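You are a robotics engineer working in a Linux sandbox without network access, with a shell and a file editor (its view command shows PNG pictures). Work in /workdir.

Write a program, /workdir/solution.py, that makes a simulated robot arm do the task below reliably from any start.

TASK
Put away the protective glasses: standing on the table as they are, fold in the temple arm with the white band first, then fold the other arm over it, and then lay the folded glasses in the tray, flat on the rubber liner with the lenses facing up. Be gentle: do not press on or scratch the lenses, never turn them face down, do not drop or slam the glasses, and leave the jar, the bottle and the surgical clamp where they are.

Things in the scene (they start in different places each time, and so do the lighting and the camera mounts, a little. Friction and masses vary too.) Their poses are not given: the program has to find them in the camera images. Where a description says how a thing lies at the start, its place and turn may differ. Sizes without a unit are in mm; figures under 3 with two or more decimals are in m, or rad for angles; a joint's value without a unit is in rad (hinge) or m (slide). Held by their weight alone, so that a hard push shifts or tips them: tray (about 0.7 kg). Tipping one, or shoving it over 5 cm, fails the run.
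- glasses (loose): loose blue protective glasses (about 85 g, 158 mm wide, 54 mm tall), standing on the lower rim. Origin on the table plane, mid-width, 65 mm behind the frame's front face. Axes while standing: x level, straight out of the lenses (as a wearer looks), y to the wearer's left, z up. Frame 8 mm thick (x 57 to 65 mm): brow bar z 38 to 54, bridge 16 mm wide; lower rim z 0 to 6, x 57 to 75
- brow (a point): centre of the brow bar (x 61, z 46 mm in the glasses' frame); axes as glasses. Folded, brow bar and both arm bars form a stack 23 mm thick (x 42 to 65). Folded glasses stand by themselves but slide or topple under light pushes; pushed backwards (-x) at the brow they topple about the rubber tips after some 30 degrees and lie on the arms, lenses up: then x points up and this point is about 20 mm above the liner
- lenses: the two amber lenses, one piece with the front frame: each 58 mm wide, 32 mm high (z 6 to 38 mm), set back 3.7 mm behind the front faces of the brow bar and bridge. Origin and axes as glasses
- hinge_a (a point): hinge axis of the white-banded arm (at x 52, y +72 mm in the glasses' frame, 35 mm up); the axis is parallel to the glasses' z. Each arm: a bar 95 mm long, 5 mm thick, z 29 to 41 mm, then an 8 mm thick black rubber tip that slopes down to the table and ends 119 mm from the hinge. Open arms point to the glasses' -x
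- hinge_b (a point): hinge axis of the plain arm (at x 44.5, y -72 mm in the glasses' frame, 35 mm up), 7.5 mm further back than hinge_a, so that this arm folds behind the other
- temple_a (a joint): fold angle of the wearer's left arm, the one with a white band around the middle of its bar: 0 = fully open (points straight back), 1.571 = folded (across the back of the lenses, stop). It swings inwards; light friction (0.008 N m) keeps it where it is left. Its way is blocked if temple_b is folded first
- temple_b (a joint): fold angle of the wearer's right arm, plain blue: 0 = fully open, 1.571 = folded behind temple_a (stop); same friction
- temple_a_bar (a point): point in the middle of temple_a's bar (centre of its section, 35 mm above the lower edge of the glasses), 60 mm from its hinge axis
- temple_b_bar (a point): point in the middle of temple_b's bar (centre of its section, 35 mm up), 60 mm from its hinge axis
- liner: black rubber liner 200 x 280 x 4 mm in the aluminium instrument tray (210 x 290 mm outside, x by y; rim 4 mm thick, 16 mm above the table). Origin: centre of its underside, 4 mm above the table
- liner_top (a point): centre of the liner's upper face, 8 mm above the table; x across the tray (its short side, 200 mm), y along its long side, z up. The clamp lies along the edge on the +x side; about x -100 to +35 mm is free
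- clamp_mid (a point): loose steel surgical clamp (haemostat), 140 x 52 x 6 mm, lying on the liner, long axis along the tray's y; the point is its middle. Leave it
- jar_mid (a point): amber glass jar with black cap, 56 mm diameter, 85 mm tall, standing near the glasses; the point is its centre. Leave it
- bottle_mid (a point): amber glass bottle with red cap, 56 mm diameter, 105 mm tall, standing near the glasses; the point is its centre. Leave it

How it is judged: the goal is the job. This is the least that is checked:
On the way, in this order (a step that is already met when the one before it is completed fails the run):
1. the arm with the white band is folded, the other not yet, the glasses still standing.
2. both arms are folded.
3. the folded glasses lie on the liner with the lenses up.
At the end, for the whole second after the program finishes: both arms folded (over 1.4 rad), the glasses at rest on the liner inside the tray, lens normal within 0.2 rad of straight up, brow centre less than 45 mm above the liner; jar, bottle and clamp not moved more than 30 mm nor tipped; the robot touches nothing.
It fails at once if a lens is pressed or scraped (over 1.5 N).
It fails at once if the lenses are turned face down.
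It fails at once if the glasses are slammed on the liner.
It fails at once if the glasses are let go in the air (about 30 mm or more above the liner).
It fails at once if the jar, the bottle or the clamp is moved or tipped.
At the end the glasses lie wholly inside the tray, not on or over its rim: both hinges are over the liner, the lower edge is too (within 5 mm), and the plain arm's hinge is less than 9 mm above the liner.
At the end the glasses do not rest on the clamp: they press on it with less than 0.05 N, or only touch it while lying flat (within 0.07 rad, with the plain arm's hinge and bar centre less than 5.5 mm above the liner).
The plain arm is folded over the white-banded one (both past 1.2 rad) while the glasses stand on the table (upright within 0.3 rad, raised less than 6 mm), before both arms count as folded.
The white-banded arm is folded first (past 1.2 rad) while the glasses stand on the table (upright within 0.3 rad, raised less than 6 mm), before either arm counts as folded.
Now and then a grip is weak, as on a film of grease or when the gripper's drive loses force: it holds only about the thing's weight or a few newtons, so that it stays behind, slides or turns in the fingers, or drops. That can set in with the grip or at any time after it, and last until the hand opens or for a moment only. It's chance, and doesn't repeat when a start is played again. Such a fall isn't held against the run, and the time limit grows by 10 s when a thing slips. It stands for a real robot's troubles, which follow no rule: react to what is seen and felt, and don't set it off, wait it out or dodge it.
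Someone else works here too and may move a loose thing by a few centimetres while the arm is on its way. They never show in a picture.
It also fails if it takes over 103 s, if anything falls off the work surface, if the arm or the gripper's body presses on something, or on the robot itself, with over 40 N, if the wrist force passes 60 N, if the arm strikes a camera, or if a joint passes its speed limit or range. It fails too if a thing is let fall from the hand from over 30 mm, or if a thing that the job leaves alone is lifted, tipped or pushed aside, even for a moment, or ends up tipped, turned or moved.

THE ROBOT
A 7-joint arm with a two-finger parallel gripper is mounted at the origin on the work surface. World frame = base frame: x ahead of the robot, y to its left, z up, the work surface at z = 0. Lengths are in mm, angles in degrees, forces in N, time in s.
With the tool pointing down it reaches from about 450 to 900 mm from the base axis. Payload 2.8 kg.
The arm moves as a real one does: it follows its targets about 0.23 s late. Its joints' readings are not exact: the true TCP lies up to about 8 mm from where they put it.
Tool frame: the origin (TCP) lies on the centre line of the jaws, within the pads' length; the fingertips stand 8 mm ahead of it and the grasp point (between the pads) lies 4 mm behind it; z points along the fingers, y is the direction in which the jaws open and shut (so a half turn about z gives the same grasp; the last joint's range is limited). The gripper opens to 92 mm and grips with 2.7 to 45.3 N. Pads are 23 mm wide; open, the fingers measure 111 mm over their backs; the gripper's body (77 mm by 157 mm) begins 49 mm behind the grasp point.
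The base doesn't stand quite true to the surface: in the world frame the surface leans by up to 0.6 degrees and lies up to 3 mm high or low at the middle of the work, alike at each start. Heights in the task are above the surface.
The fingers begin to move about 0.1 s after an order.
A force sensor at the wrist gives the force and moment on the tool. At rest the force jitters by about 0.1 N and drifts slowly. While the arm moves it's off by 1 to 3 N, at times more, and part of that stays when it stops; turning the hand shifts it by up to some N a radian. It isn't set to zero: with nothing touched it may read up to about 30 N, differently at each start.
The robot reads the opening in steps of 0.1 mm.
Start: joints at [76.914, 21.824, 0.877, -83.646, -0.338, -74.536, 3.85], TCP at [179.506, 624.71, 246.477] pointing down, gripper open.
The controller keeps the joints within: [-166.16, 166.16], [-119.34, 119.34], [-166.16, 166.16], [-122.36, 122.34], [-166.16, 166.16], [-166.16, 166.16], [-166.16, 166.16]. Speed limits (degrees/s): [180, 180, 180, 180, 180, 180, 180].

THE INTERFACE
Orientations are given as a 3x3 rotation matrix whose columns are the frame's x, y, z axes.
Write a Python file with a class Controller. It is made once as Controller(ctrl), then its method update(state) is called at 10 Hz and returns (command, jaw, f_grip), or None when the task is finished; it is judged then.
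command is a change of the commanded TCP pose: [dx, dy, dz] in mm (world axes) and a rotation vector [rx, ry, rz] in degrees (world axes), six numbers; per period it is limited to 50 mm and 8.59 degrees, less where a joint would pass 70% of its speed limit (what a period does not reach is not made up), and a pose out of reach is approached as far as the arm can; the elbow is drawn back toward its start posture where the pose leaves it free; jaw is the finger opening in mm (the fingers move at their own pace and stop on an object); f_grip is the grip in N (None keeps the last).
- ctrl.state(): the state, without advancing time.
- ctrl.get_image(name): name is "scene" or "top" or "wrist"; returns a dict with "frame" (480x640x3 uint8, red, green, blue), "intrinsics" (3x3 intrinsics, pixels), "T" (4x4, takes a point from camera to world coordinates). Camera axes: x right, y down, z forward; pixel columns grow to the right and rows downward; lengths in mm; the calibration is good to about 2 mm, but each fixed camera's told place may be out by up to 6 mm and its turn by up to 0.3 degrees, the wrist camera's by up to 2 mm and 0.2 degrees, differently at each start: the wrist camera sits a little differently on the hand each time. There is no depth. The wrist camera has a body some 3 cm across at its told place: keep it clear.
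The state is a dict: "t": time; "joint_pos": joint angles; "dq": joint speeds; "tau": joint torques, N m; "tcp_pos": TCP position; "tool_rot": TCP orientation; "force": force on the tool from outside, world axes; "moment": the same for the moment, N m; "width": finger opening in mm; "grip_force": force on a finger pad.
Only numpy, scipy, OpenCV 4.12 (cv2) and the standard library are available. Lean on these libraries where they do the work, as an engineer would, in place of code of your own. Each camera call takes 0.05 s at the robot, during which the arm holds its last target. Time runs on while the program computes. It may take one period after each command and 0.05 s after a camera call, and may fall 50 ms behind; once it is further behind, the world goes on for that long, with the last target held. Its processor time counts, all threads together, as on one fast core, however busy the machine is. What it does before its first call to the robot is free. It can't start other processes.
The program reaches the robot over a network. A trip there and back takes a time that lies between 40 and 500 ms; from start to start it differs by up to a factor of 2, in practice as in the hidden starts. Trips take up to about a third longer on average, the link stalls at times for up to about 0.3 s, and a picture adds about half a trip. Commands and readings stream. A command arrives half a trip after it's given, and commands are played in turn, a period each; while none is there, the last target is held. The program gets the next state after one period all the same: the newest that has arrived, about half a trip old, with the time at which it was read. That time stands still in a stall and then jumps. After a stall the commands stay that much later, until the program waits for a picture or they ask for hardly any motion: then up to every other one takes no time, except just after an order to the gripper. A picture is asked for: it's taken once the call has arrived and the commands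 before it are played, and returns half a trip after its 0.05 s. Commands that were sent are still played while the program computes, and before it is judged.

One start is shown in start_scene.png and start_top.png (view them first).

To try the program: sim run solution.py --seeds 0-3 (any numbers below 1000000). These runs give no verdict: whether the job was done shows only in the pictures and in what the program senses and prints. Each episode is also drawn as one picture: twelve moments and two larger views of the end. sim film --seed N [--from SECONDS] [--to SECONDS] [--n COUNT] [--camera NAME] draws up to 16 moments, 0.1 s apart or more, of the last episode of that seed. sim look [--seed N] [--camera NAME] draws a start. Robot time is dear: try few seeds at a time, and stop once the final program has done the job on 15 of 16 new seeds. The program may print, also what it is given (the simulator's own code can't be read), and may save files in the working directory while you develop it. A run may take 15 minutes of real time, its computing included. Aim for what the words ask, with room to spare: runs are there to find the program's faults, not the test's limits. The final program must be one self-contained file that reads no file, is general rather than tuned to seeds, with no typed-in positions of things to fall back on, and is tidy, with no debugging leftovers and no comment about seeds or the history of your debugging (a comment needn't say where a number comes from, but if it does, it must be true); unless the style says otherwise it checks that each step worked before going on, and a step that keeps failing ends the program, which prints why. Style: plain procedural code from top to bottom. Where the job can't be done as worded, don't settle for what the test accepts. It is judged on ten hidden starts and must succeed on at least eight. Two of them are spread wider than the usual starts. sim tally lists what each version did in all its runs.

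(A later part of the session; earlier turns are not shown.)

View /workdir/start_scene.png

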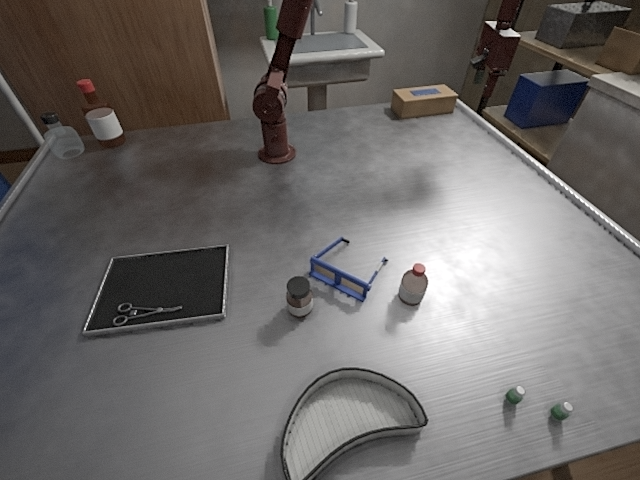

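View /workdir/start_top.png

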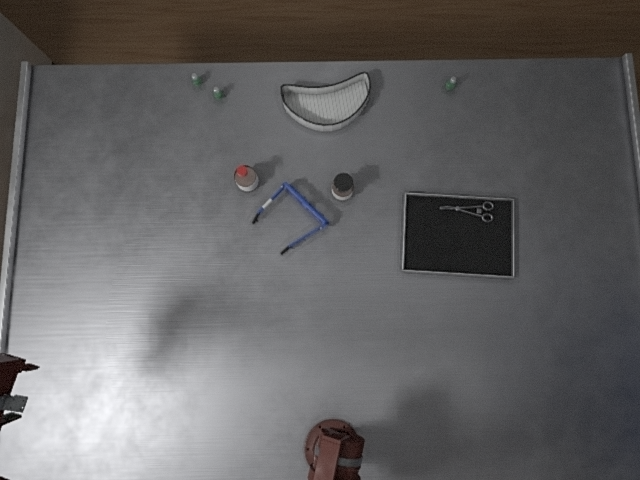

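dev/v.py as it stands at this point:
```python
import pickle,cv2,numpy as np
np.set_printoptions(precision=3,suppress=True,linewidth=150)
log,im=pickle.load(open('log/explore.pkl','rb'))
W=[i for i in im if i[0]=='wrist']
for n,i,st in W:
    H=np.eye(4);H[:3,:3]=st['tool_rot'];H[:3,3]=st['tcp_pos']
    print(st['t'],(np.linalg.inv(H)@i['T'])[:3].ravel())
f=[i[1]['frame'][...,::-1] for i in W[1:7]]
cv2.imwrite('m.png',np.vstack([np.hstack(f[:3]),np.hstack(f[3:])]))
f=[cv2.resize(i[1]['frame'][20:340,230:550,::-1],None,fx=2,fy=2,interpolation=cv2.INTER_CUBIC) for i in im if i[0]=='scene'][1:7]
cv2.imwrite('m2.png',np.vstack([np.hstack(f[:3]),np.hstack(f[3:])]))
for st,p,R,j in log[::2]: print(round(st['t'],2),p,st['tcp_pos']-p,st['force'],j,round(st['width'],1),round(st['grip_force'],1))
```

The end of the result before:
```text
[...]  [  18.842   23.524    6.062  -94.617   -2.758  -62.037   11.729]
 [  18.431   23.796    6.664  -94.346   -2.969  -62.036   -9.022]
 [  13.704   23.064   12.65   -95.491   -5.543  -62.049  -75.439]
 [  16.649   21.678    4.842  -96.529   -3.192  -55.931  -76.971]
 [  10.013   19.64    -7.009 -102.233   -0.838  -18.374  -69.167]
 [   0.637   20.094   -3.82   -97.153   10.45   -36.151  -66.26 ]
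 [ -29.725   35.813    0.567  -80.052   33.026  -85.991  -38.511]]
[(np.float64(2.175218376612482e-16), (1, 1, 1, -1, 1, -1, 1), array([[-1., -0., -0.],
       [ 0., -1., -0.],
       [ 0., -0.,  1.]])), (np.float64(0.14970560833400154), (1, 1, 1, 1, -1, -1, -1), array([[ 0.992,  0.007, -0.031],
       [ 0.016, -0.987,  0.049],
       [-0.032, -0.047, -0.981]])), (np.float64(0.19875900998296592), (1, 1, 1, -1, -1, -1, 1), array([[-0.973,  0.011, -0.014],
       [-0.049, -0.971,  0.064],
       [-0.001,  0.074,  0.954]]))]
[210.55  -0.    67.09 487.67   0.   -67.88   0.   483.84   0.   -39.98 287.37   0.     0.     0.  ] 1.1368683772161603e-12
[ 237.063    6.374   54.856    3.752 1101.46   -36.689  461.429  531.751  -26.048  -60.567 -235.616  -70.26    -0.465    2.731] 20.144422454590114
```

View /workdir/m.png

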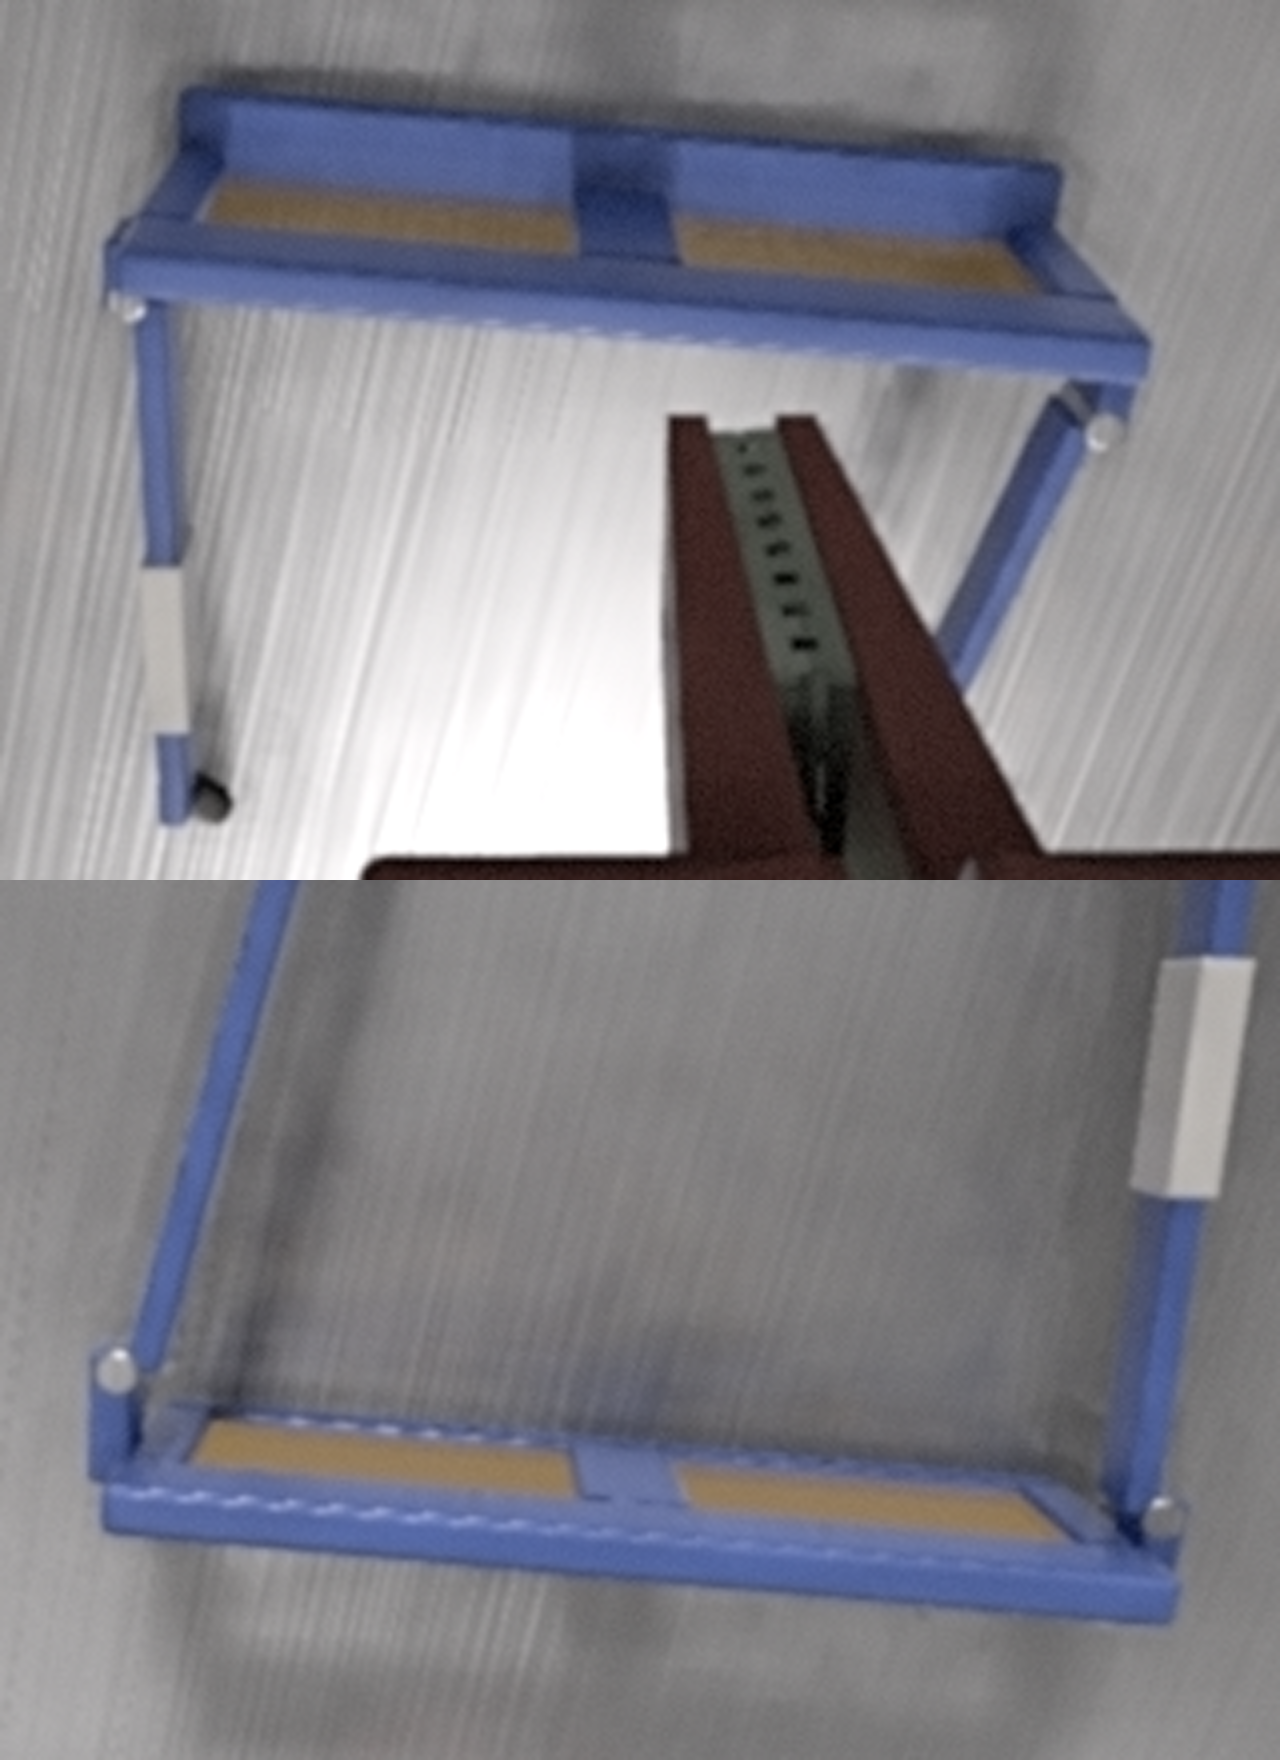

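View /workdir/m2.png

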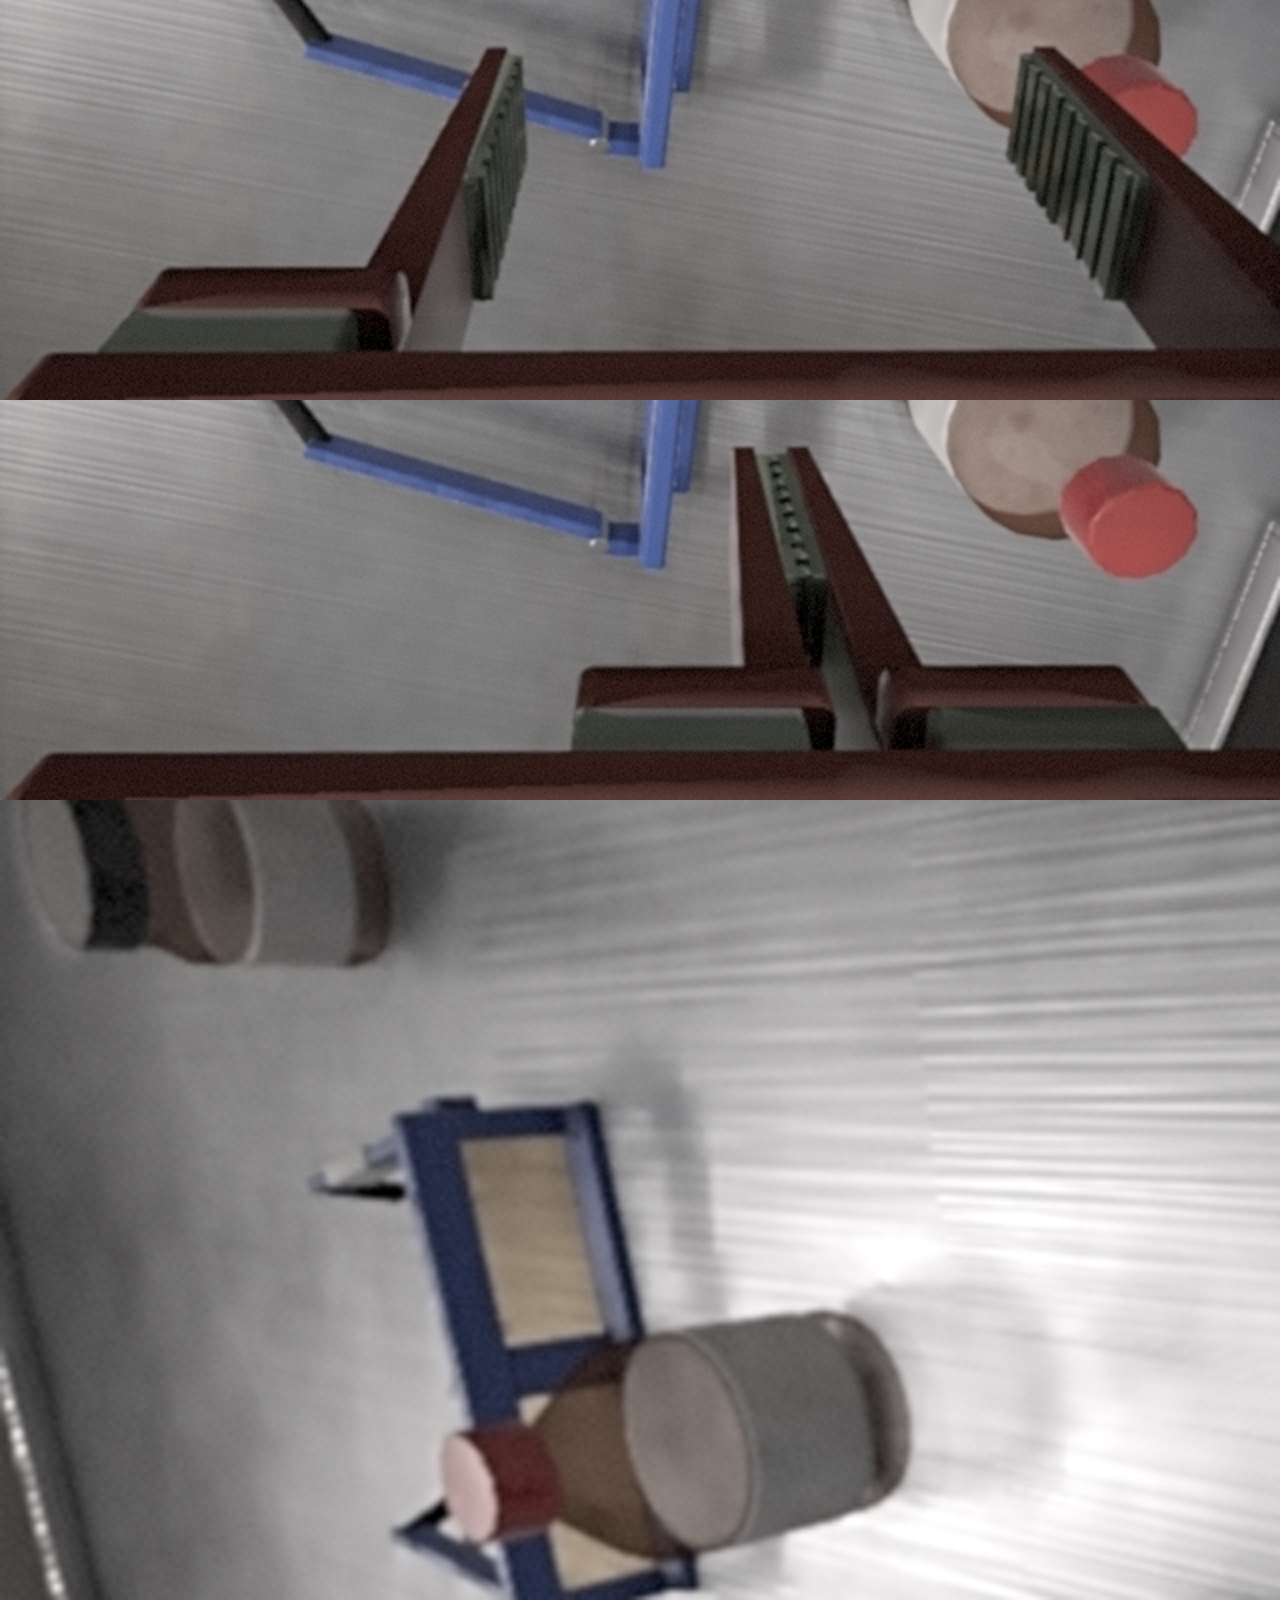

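```bash
cd /workdir; cat > dev/snap.py <<'E'
import pickle,time,os,hashlib
class Controller:
    def __init__(s,c): s.c=c
    def update(s,st):
        d={n:s.c.get_image(n) for n in('top','scene','wrist')}; d['st']=s.c.state()
        k=hashlib.md5(d['top']['T'].tobytes()).hexdigest()[:6]
        pickle.dump(d,open(f'/workdir/log/snap_{k}.pkl','wb')); print(k,d['st']['t'],st['tcp_pos'])
        return None
E
sim run dev/snap.py --seeds 0-19 | grep -v -e peaks -e drawn -e printed
```

```text
seed 0: ran (1.96 s)
    eb5a5d 0.6083 [176.95633201 625.56819866 246.33693153]
seed 1: ran (2.06 s)
    25ed36 0.6917 [176.95675277 625.56892967 246.33397251]
seed 2: ran (2.12 s)
    74aa2d 0.7167 [176.9545107  625.57161142 246.3351819 ]
seed 3: ran (1.94 s)
    ad1b06 0.5917 [176.95568461 625.56956279 246.33520375]
seed 4: ran (2.04 s)
    4b1557 0.6833 [176.95589169 625.57070745 246.33598537]
seed 5: ran (2.05 s)
    db916a 0.7 [176.95491848 625.56679647 246.33484042]
seed 6: ran (2.0 s)
    272dc3 0.6417 [176.95993091 625.5690365  246.33684039]
seed 7: ran (2.04 s)
    767c69 0.675 [176.95757957 625.56592917 246.33230308]
seed 8: ran (2.25 s)
    88a7e2 0.875 [176.95921599 625.57041461 246.33719373]
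seed 9: ran (1.87 s)
    ef2b1a 0.525 [176.9535667  625.57360186 246.34024674]
seed 10: ran (1.93 s)
    e7645a 0.5667 [176.95642756 625.56982983 246.33399354]
seed 11: ran (2.19 s)
    ca2bca 0.8167 [176.95595071 625.56736531 246.33233773]
seed 12: ran (2.28 s)
    bc6140 0.8583 [176.95547073 625.56930536 246.33424916]
seed 13: ran (1.92 s)
    017add 0.575 [176.95514648 625.57034424 246.33692649]
seed 14: ran (2.21 s)
    ab5a5e 0.8333 [176.96033735 625.56788464 246.33434956]
seed 15: ran (2.2 s)
    4e5d76 0.8 [176.96042647 625.56909071 246.33638567]
seed 16: ran (1.89 s)
    9edad8 0.5417 [176.95461061 625.56945131 246.33199108]
seed 17: ran (2.11 s)
    70cd82 0.7333 [176.9585449  625.57232373 246.33734996]
seed 18: ran (1.93 s)
    ec512c 0.5833 [176.95670663 625.5676244  246.33447532]
seed 19: ran (2.12 s)
    72353c 0.7583 [176.95971378 625.56821612 246.33667983]
20 run
```

```bash
cd /workdir; cat > dev/vis.py <<'E'
import cv2
import numpy as np
from scipy.optimize import least_squares
from scipy.spatial.transform import Rotation

cv2.setNumThreads(1)

# ---------------------------------------------------------------- poses

def pose(xyz=(0, 0, 0), **turn):
    """4x4 pose: a shift, and at most one turn (rad) given as x=, y= or z=."""
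    H = np.eye(4)
    H[:3, 3] = xyz
    for axis, angle in turn.items():
        H[:3, :3] = Rotation.from_euler(axis, angle).as_matrix()
    return H


def apply(H, points):
    return np.asarray(points) @ H[:3, :3].T + H[:3, 3]


def yaw_of(H):
    """Heading of a frame, read from its y axis, which stays level in all poses used here."""
    return np.arctan2(-H[0, 1], H[1, 1])


def wrap(angle):
    return (angle + np.pi) % (2 * np.pi) - np.pi

# ---------------------------------------------------------------- model of the glasses

NOTHING, BLUE, OTHER, HAND = range(4)
FOLDED = np.pi / 2
HINGES = np.array([(52, 72, 0), (44.5, -72, 0)])
INWARD = (1, -1)
FRAME_BOXES = [
    (BLUE, (57, -76, 38), (65, 76, 54)),
    (BLUE, (57, -76, 0), (75, 76, 6)),
    (BLUE, (57, -8, 6), (65, 8, 38)),
    (BLUE, (57, 66, 6), (65, 76, 38)),
    (BLUE, (57, -76, 6), (65, -66, 38)),
    (BLUE, (50, 75, 29), (65, 79, 41)),
    (BLUE, (42, -79, 29), (65, -75, 41)),
    (OTHER, (58.7, 8, 6), (61.3, 66, 38)),
    (OTHER, (58.7, -66, 6), (61.3, -8, 38))]
BAR = (BLUE, (-95, -2.5, 29), (-3, 2.5, 41))
BAND = (OTHER, (-76, -3, 28.5), (-46, 3, 41.5))
PARTS = [FRAME_BOXES, [BAR, BAND], [BAR]]
# The ways the glasses can rest, relative to a level frame on the surface under the frame's middle.
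RESTS = {'standing': pose((-61, 0, 0)),
         'lenses up': pose(y=-np.pi / 2) @ pose((-41.5, 0, -27)),
         'lenses down': pose(y=np.radians(79.5)) @ pose((-70, 0, -27))}


def arm_pose(arm, angle):
    c, s = np.cos(angle), INWARD[arm] * np.sin(angle)
    H = np.eye(4)
    H[:2, :2], H[:3, 3] = ((c, -s), (s, c)), HINGES[arm]
    return H


def part_poses(H, angles):
    return [H, H @ arm_pose(0, angles[0]), H @ arm_pose(1, angles[1])]


def edge_samples(boxes, step=4):
    """Points along the edges of boxes, and the edges' directions."""
    points, directions = [], []
    for _, lo, hi in boxes:
        for k in range(3):
            i, j = (k + 1) % 3, (k + 2) % 3
            n = int(np.ceil((hi[k] - lo[k]) / step))
            for a in (lo[i], hi[i]):
                for b in (lo[j], hi[j]):
                    p = np.empty((n, 3))
                    p[:, i], p[:, j] = a, b
                    p[:, k] = lo[k] + (np.arange(n) + 0.5) / n * (hi[k] - lo[k])
                    points.append(p)
                    directions.append(np.tile(np.eye(3)[k], (n, 1)))
    return np.vstack(points), np.vstack(directions)


EDGES = [edge_samples(boxes) for boxes in PARTS]

# ---------------------------------------------------------------- pictures

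def make_view(image, hand=None, width=None):
    """A picture with its calibration and colour maps; for the wrist camera also the hand's outline."""
    rgb = cv2.GaussianBlur(image['frame'].astype(np.float32), (0, 0), 0.6)
    tint = np.median(rgb[120:400:6, 120:520:6].reshape(-1, 3) + 1, axis=0)
    rgb *= (tint.mean() / tint).astype(np.float32)
    excess = rgb[..., 2] - rgb[..., 0]
    blue = np.clip((excess / (rgb[..., 2] + rgb[..., 0] + 30) - 0.07) / 0.12, 0, 1)
    T = np.array(image['T'], float)
    view = dict(rgb=rgb, excess=excess, blue=blue, K=np.array(image['intrinsics'], float),
                T=T, inv=np.linalg.inv(T), hidden=np.zeros(blue.shape, np.float32))
    if hand is not None:
        for side in (1, -1):
            for lo, hi in (((-15, width / 2 - 3, -55), (15, width / 2 + 12, 10)),
                           ((-15, width / 2 - 3, -75), (15, width / 2 + 36, -51)),
                           ((-27, 0, -80), (27, 80, -74))):
                corners = np.stack(np.meshgrid(*zip(lo, hi)), -1).reshape(-1, 3) * (1, side, 1)
                outline = cv2.convexHull(project(view, apply(hand, corners)).astype(np.int32))
                cv2.fillConvexPoly(view['hidden'], outline, 1)
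    return view


def project(view, points):
    p = apply(view['inv'], points) @ view['K'].T
    return p[..., :2] / np.maximum(p[..., 2:], 1)


def rays(view, pixels):
    pixels = np.asarray(pixels, float)
    ones = np.ones(pixels.shape[:-1] + (1,))
    return np.concatenate([pixels, ones], -1) @ (view['T'][:3, :3] @ np.linalg.inv(view['K'])).T


def at_height(view, pixels, z):
    d, eye = rays(view, pixels), view['T'][:3, 3]
    return eye + d * (z - eye[2]) / d[..., 2:]


def sample(picture, pixels, outside=0.0):
    grid = pixels.reshape(-1, pixels.shape[-2], 2).astype(np.float32)
    values = cv2.remap(picture, grid, None, cv2.INTER_LINEAR, borderValue=outside)
    return values.reshape(pixels.shape[:-1])


def expected(view, H, angles, pixels):
    """What the model says is seen at the pixels, by casting rays at its boxes."""
    d, eye = rays(view, pixels), view['T'][:3, 3]
    depth, kind = np.full(len(d), np.inf), np.full(len(d), NOTHING)
    for P, boxes in zip(part_poses(H, angles), PARTS):
        start, slope = (eye - P[:3, 3]) @ P[:3, :3], 1 / (P[:3, :3].T @ d.T + 1e-12)
        for what, lo, hi in boxes:
            a, b = (lo - start)[:, None] * slope, (hi - start)[:, None] * slope
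            near = np.minimum(a, b).max(0)
            hit = (near < np.maximum(a, b).min(0)) & (near < depth)
            depth[hit], kind[hit] = near[hit], what
    kind[sample(view['hidden'], pixels, 1.0) > 0] = HAND
    return kind

# ---------------------------------------------------------------- finding the glasses

def match_edges(view, H, angles, reach):
    """Pair the model's visible blue outline with the nearest such edge in the picture."""
    poses = part_poses(H, angles)
    points = np.vstack([apply(P, e[0]) for P, e in zip(poses, EDGES)])
    along = np.vstack([e[1] @ P[:3, :3].T for P, e in zip(poses, EDGES)])
    part = np.concatenate([np.full(len(e[0]), i) for i, e in enumerate(EDGES)])
    px = project(view, points)
    tangent = project(view, points + along) - px
    normal = tangent[:, ::-1] * (1, -1) / (np.linalg.norm(tangent, axis=1)[:, None] + 1e-9)
    left, right = expected(view, H, angles, np.vstack([px - 0.2 * normal, px + 0.2 * normal])).reshape(2, -1)
    keep = ((left == BLUE) != (right == BLUE)) & (left != HAND) & (right != HAND)
    normal[right == BLUE] *= -1
    points, part, px, normal = points[keep], part[keep], px[keep], normal[keep]
    if len(px) == 0:
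        return points, part, normal, np.zeros(0)
    steps = np.arange(-reach - 2, reach + 3)
    lines = px[:, None] + steps[:, None] * normal[:, None]
    inside = sample(view['blue'], lines) > 0.5
    free = sample(view['hidden'], lines, 1.0) == 0
    middle = steps[2:-3] + 0.5
    leaves = inside[:, 2:-3] & ~inside[:, 3:-2] & free[:, 4:-1]
    k = np.where(leaves, np.abs(middle), np.inf).argmin(1)
    rows, window = np.arange(len(k))[:, None], k[:, None] + np.arange(5)
    fall = np.maximum(-np.diff(sample(view['excess'], lines), axis=1)[rows, window], 0) ** 2 + 1e-6
    offset = (fall * (steps[window] + 0.5)).sum(1) / fall.sum(1)
    found = leaves.any(1)
    return points[found], part[found], normal[found], offset[found]


def refine(view, H, angles, tilt_freedom, height_freedom, reaches=(14, 10, 7, 5, 3, 3)):
    """Gauss-Newton fit of pose and fold angles to the edges, with priors on tilt and height."""
    H, angles, total = H.copy(), np.array(angles, float), np.zeros(8)
    prior = 1 / np.array([50, 50, height_freedom, tilt_freedom, tilt_freedom, 0.5, 0.3, 0.3]) ** 2
    for reach in reaches:
        points, part, normal, offset = match_edges(view, H, angles, reach)
        if len(offset) < 20:
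            break
        centre = apply(H, (61, 0, 27))
        moves = [np.tile(e, (len(points), 1)) for e in np.eye(3)]
        moves += [np.cross(e, points - centre) for e in np.eye(3)]
        moves += [np.cross(INWARD[i] * H[:3, 2], points - apply(H, HINGES[i])) * (part == i + 1)[:, None]
                  for i in range(2)]
        shifted = project(view, points + 1e-3 * np.array(moves)) - project(view, points)
        J = 1e3 * (shifted * normal).sum(-1).T
        step = np.zeros(8)
        for scale in (reach, reach / 2, reach / 4):
            w = 0.2 / (1 + ((offset - J @ step) / scale) ** 2) ** 2
            step = np.linalg.solve(J.T * w @ J + np.diag(prior), J.T * w @ offset - prior * total)
        total += step
        turn = Rotation.from_rotvec(step[3:6]).as_matrix()
        H[:3, :3], H[:3, 3] = turn @ H[:3, :3], centre + turn @ (H[:3, 3] - centre) + step[:3]
        angles = np.clip(angles + step[6:], -0.03, FOLDED + 0.03)
    return H, angles


def agreement(view, H, angles):
    """Overlap (0 to 1) of the blue in the picture with the blue that the model predicts."""
    outline = project(view, np.vstack([apply(P, e[0][::5]) for P, e in zip(part_poses(H, angles), EDGES)]))
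    lo, hi = outline.min(0), outline.max(0)
    lo, hi = np.maximum(lo - 0.2 * (hi - lo).max(), 0), np.minimum(hi + 0.2 * (hi - lo).max(), (639, 479))
    if (hi - lo).min() < 5:
        return 0.0
    step = np.sqrt(np.prod(hi - lo) / 6000)
    pixels = np.mgrid[lo[0]:hi[0]:step, lo[1]:hi[1]:step].reshape(2, -1).T
    kind = expected(view, H, angles, pixels)
    model, seen = kind == BLUE, (sample(view['blue'], pixels) > 0.5) & (kind != HAND)
    return (model & seen).sum() / max((model | seen).sum(), 40)


def search(view, rest, centre, span, yaws):
    """Best place, yaw and fold angles on a grid, by how blue the picture is along the model's bars."""
    mm = view['K'][0, 0] / np.linalg.norm(view['T'][:3, 3] - centre)
    score_map = np.where(view['hidden'] > 0, np.float32(0.4), view['blue'])
    score_map = cv2.GaussianBlur(score_map, (0, 0), 3 * mm)
    folds = np.linspace(0, FOLDED, 15) if rest == 'standing' else np.array([FOLDED])
    frame = [(x, y, z) for x, z in ((61, 48), (68, 4)) for y in np.linspace(-72, 72, 7)]
    frame += [(61, y, 22) for y in (-71, 0, 71)]
    bar = [(-r, 0, 36) for r in (22, 38, 87)]
    model = np.vstack([frame] + [apply(arm_pose(i, a), bar) for i in range(2) for a in folds])
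    shifts = np.mgrid[-span:span + 1:5, -span:span + 1:5, :1].reshape(3, -1).T
    best = (-1,)
    for yaw in yaws:
        H = pose(centre, z=yaw) @ RESTS[rest]
        p = (apply(view['inv'] @ H, model) @ view['K'].T).astype(np.float32)
        p = p + (shifts @ (view['K'] @ view['inv'][:3, :3]).T).astype(np.float32)[:, None]
        blue = sample(score_map, p[..., :2] / p[..., 2:], 0.4)
        arms = blue[:, len(frame):].reshape(len(shifts), 2, len(folds), len(bar)).mean(-1)
        score = blue[:, :len(frame)].mean(1) + 0.2 * arms.max(-1).sum(-1)
        k = score.argmax()
        if score[k] > best[0]:
            best = (score[k], pose(shifts[k]) @ H, folds[arms[k].argmax(-1)])
    return best[1:]
E
cat > dev/t1.py <<'E'
import sys,pickle,time; sys.path.insert(0,'dev')
from vis import *
np.set_printoptions(precision=3,suppress=True,linewidth=150)
log,im=pickle.load(open('log/explore.pkl','rb'))
def overlay(i,v,H,a,f=3):
    pts=np.vstack([apply(P,edge_samples(b,0.7)[0]) for P,b in zip(part_poses(H,a),PARTS)])
    px=project(v,pts); lo=np.clip(px.min(0)-10,0,None).astype(int); hi=(px.max(0)+10).astype(int)
    o=cv2.resize(i['frame'][...,::-1],None,fx=f,fy=f,interpolation=cv2.INTER_CUBIC)
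    for p in (px+0.5)*f-0.5: cv2.circle(o,(int(round(p[0])),int(round(p[1]))),0,(0,255,255))
    o=o[lo[1]*f:hi[1]*f,lo[0]*f:hi[0]*f]; c=np.zeros((900,960,3),np.uint8); o=o[:900,:960]; c[:o.shape[0],:o.shape[1]]=o; return c
if __name__=='__main__':
  out=[]
  for n,i,st in im[3:]+im[2:3]:
    if n=='scene' : continue
    Ht=np.eye(4);Ht[:3,:3]=st['tool_rot'];Ht[:3,3]=st['tcp_pos']
    t=time.process_time()
    v=make_view(i,Ht if n=='wrist' else None,st['width'])
    H,a=search(v,'standing',np.array([590,200,0.]),40,np.radians(np.arange(-120,-60,5)))
    t1=time.process_time()
    H,a=refine(v,H,a,0.01,5)
    print(n,apply(H,(61,0,0)),np.degrees(Rotation.from_matrix(H[:3,:3]).as_euler('xyz')),a,agreement(v,H,a),t1-t,time.process_time()-t1)
    if n=='wrist': out.append(overlay(i,v,H,a))
  cv2.imwrite('m.png',np.vstack([np.hstack(out[1:3]),np.hstack([out[4],out[6]])]))
E
OMP_NUM_THREADS=1 python3 dev/t1.py
```

View /workdir/m.png

```text
wrist [593.378 230.13   -2.917] [ -0.043   0.031 -81.22 ] [0.073 0.204] 0.8772893772893773 0.02494407999999998 0.011748974999999995
top [595.224 221.56    0.06 ] [  0.005   0.006 -82.481] [1.601 0.857] 0.6854345165238678 0.018442742999999984 0.008836326000000061
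wrist [592.94  229.669  -3.455] [ -0.153   0.131 -81.272] [0.074 0.203] 0.8703339882121808 0.01930460300000003 0.009647035999999942
wrist [591.789 231.795  -6.149] [ -0.023  -0.467 -81.265] [0.059 0.108] 0.7836021505376344 0.019766831999999956 0.010904236000000012
wrist [592.841 229.805  -3.473] [ -0.135   0.13  -81.221] [0.072 0.202] 0.8589285714285714 0.019962682000000065 0.009951476000000015
wrist [593.583 230.507  -3.493] [ -0.043  -0.008 -81.284] [0.069 0.227] 0.75 0.018128723000000013 0.009973926000000022
wrist [550. 160.   0.] [   0.    0. -120.] [0. 0.] 0.0 0.020957142000000095 0.001864758999999938
top [594.685 221.924  -0.313] [ -0.021  -0.018 -81.501] [0.07  0.247] 0.7333333333333333 0.018127622999999926 0.00859278699999999
wrist [592.833 239.637  -3.552] [  0.128  -0.021 -83.649] [1.209 1.483] 0.405086285195277 0.017429762999999987 0.009507597000000034
top [594.568 221.763  -0.419] [ -0.017   0.006 -81.89 ] [1.601 0.249] 0.7188328912466844 0.018193663000000027 0.010064857000000038
top [594.676 221.772  -0.382] [ -0.017  -0.007 -81.911] [1.601 0.243] 0.7120211360634082 0.01845113300000001 0.01030449599999994
```

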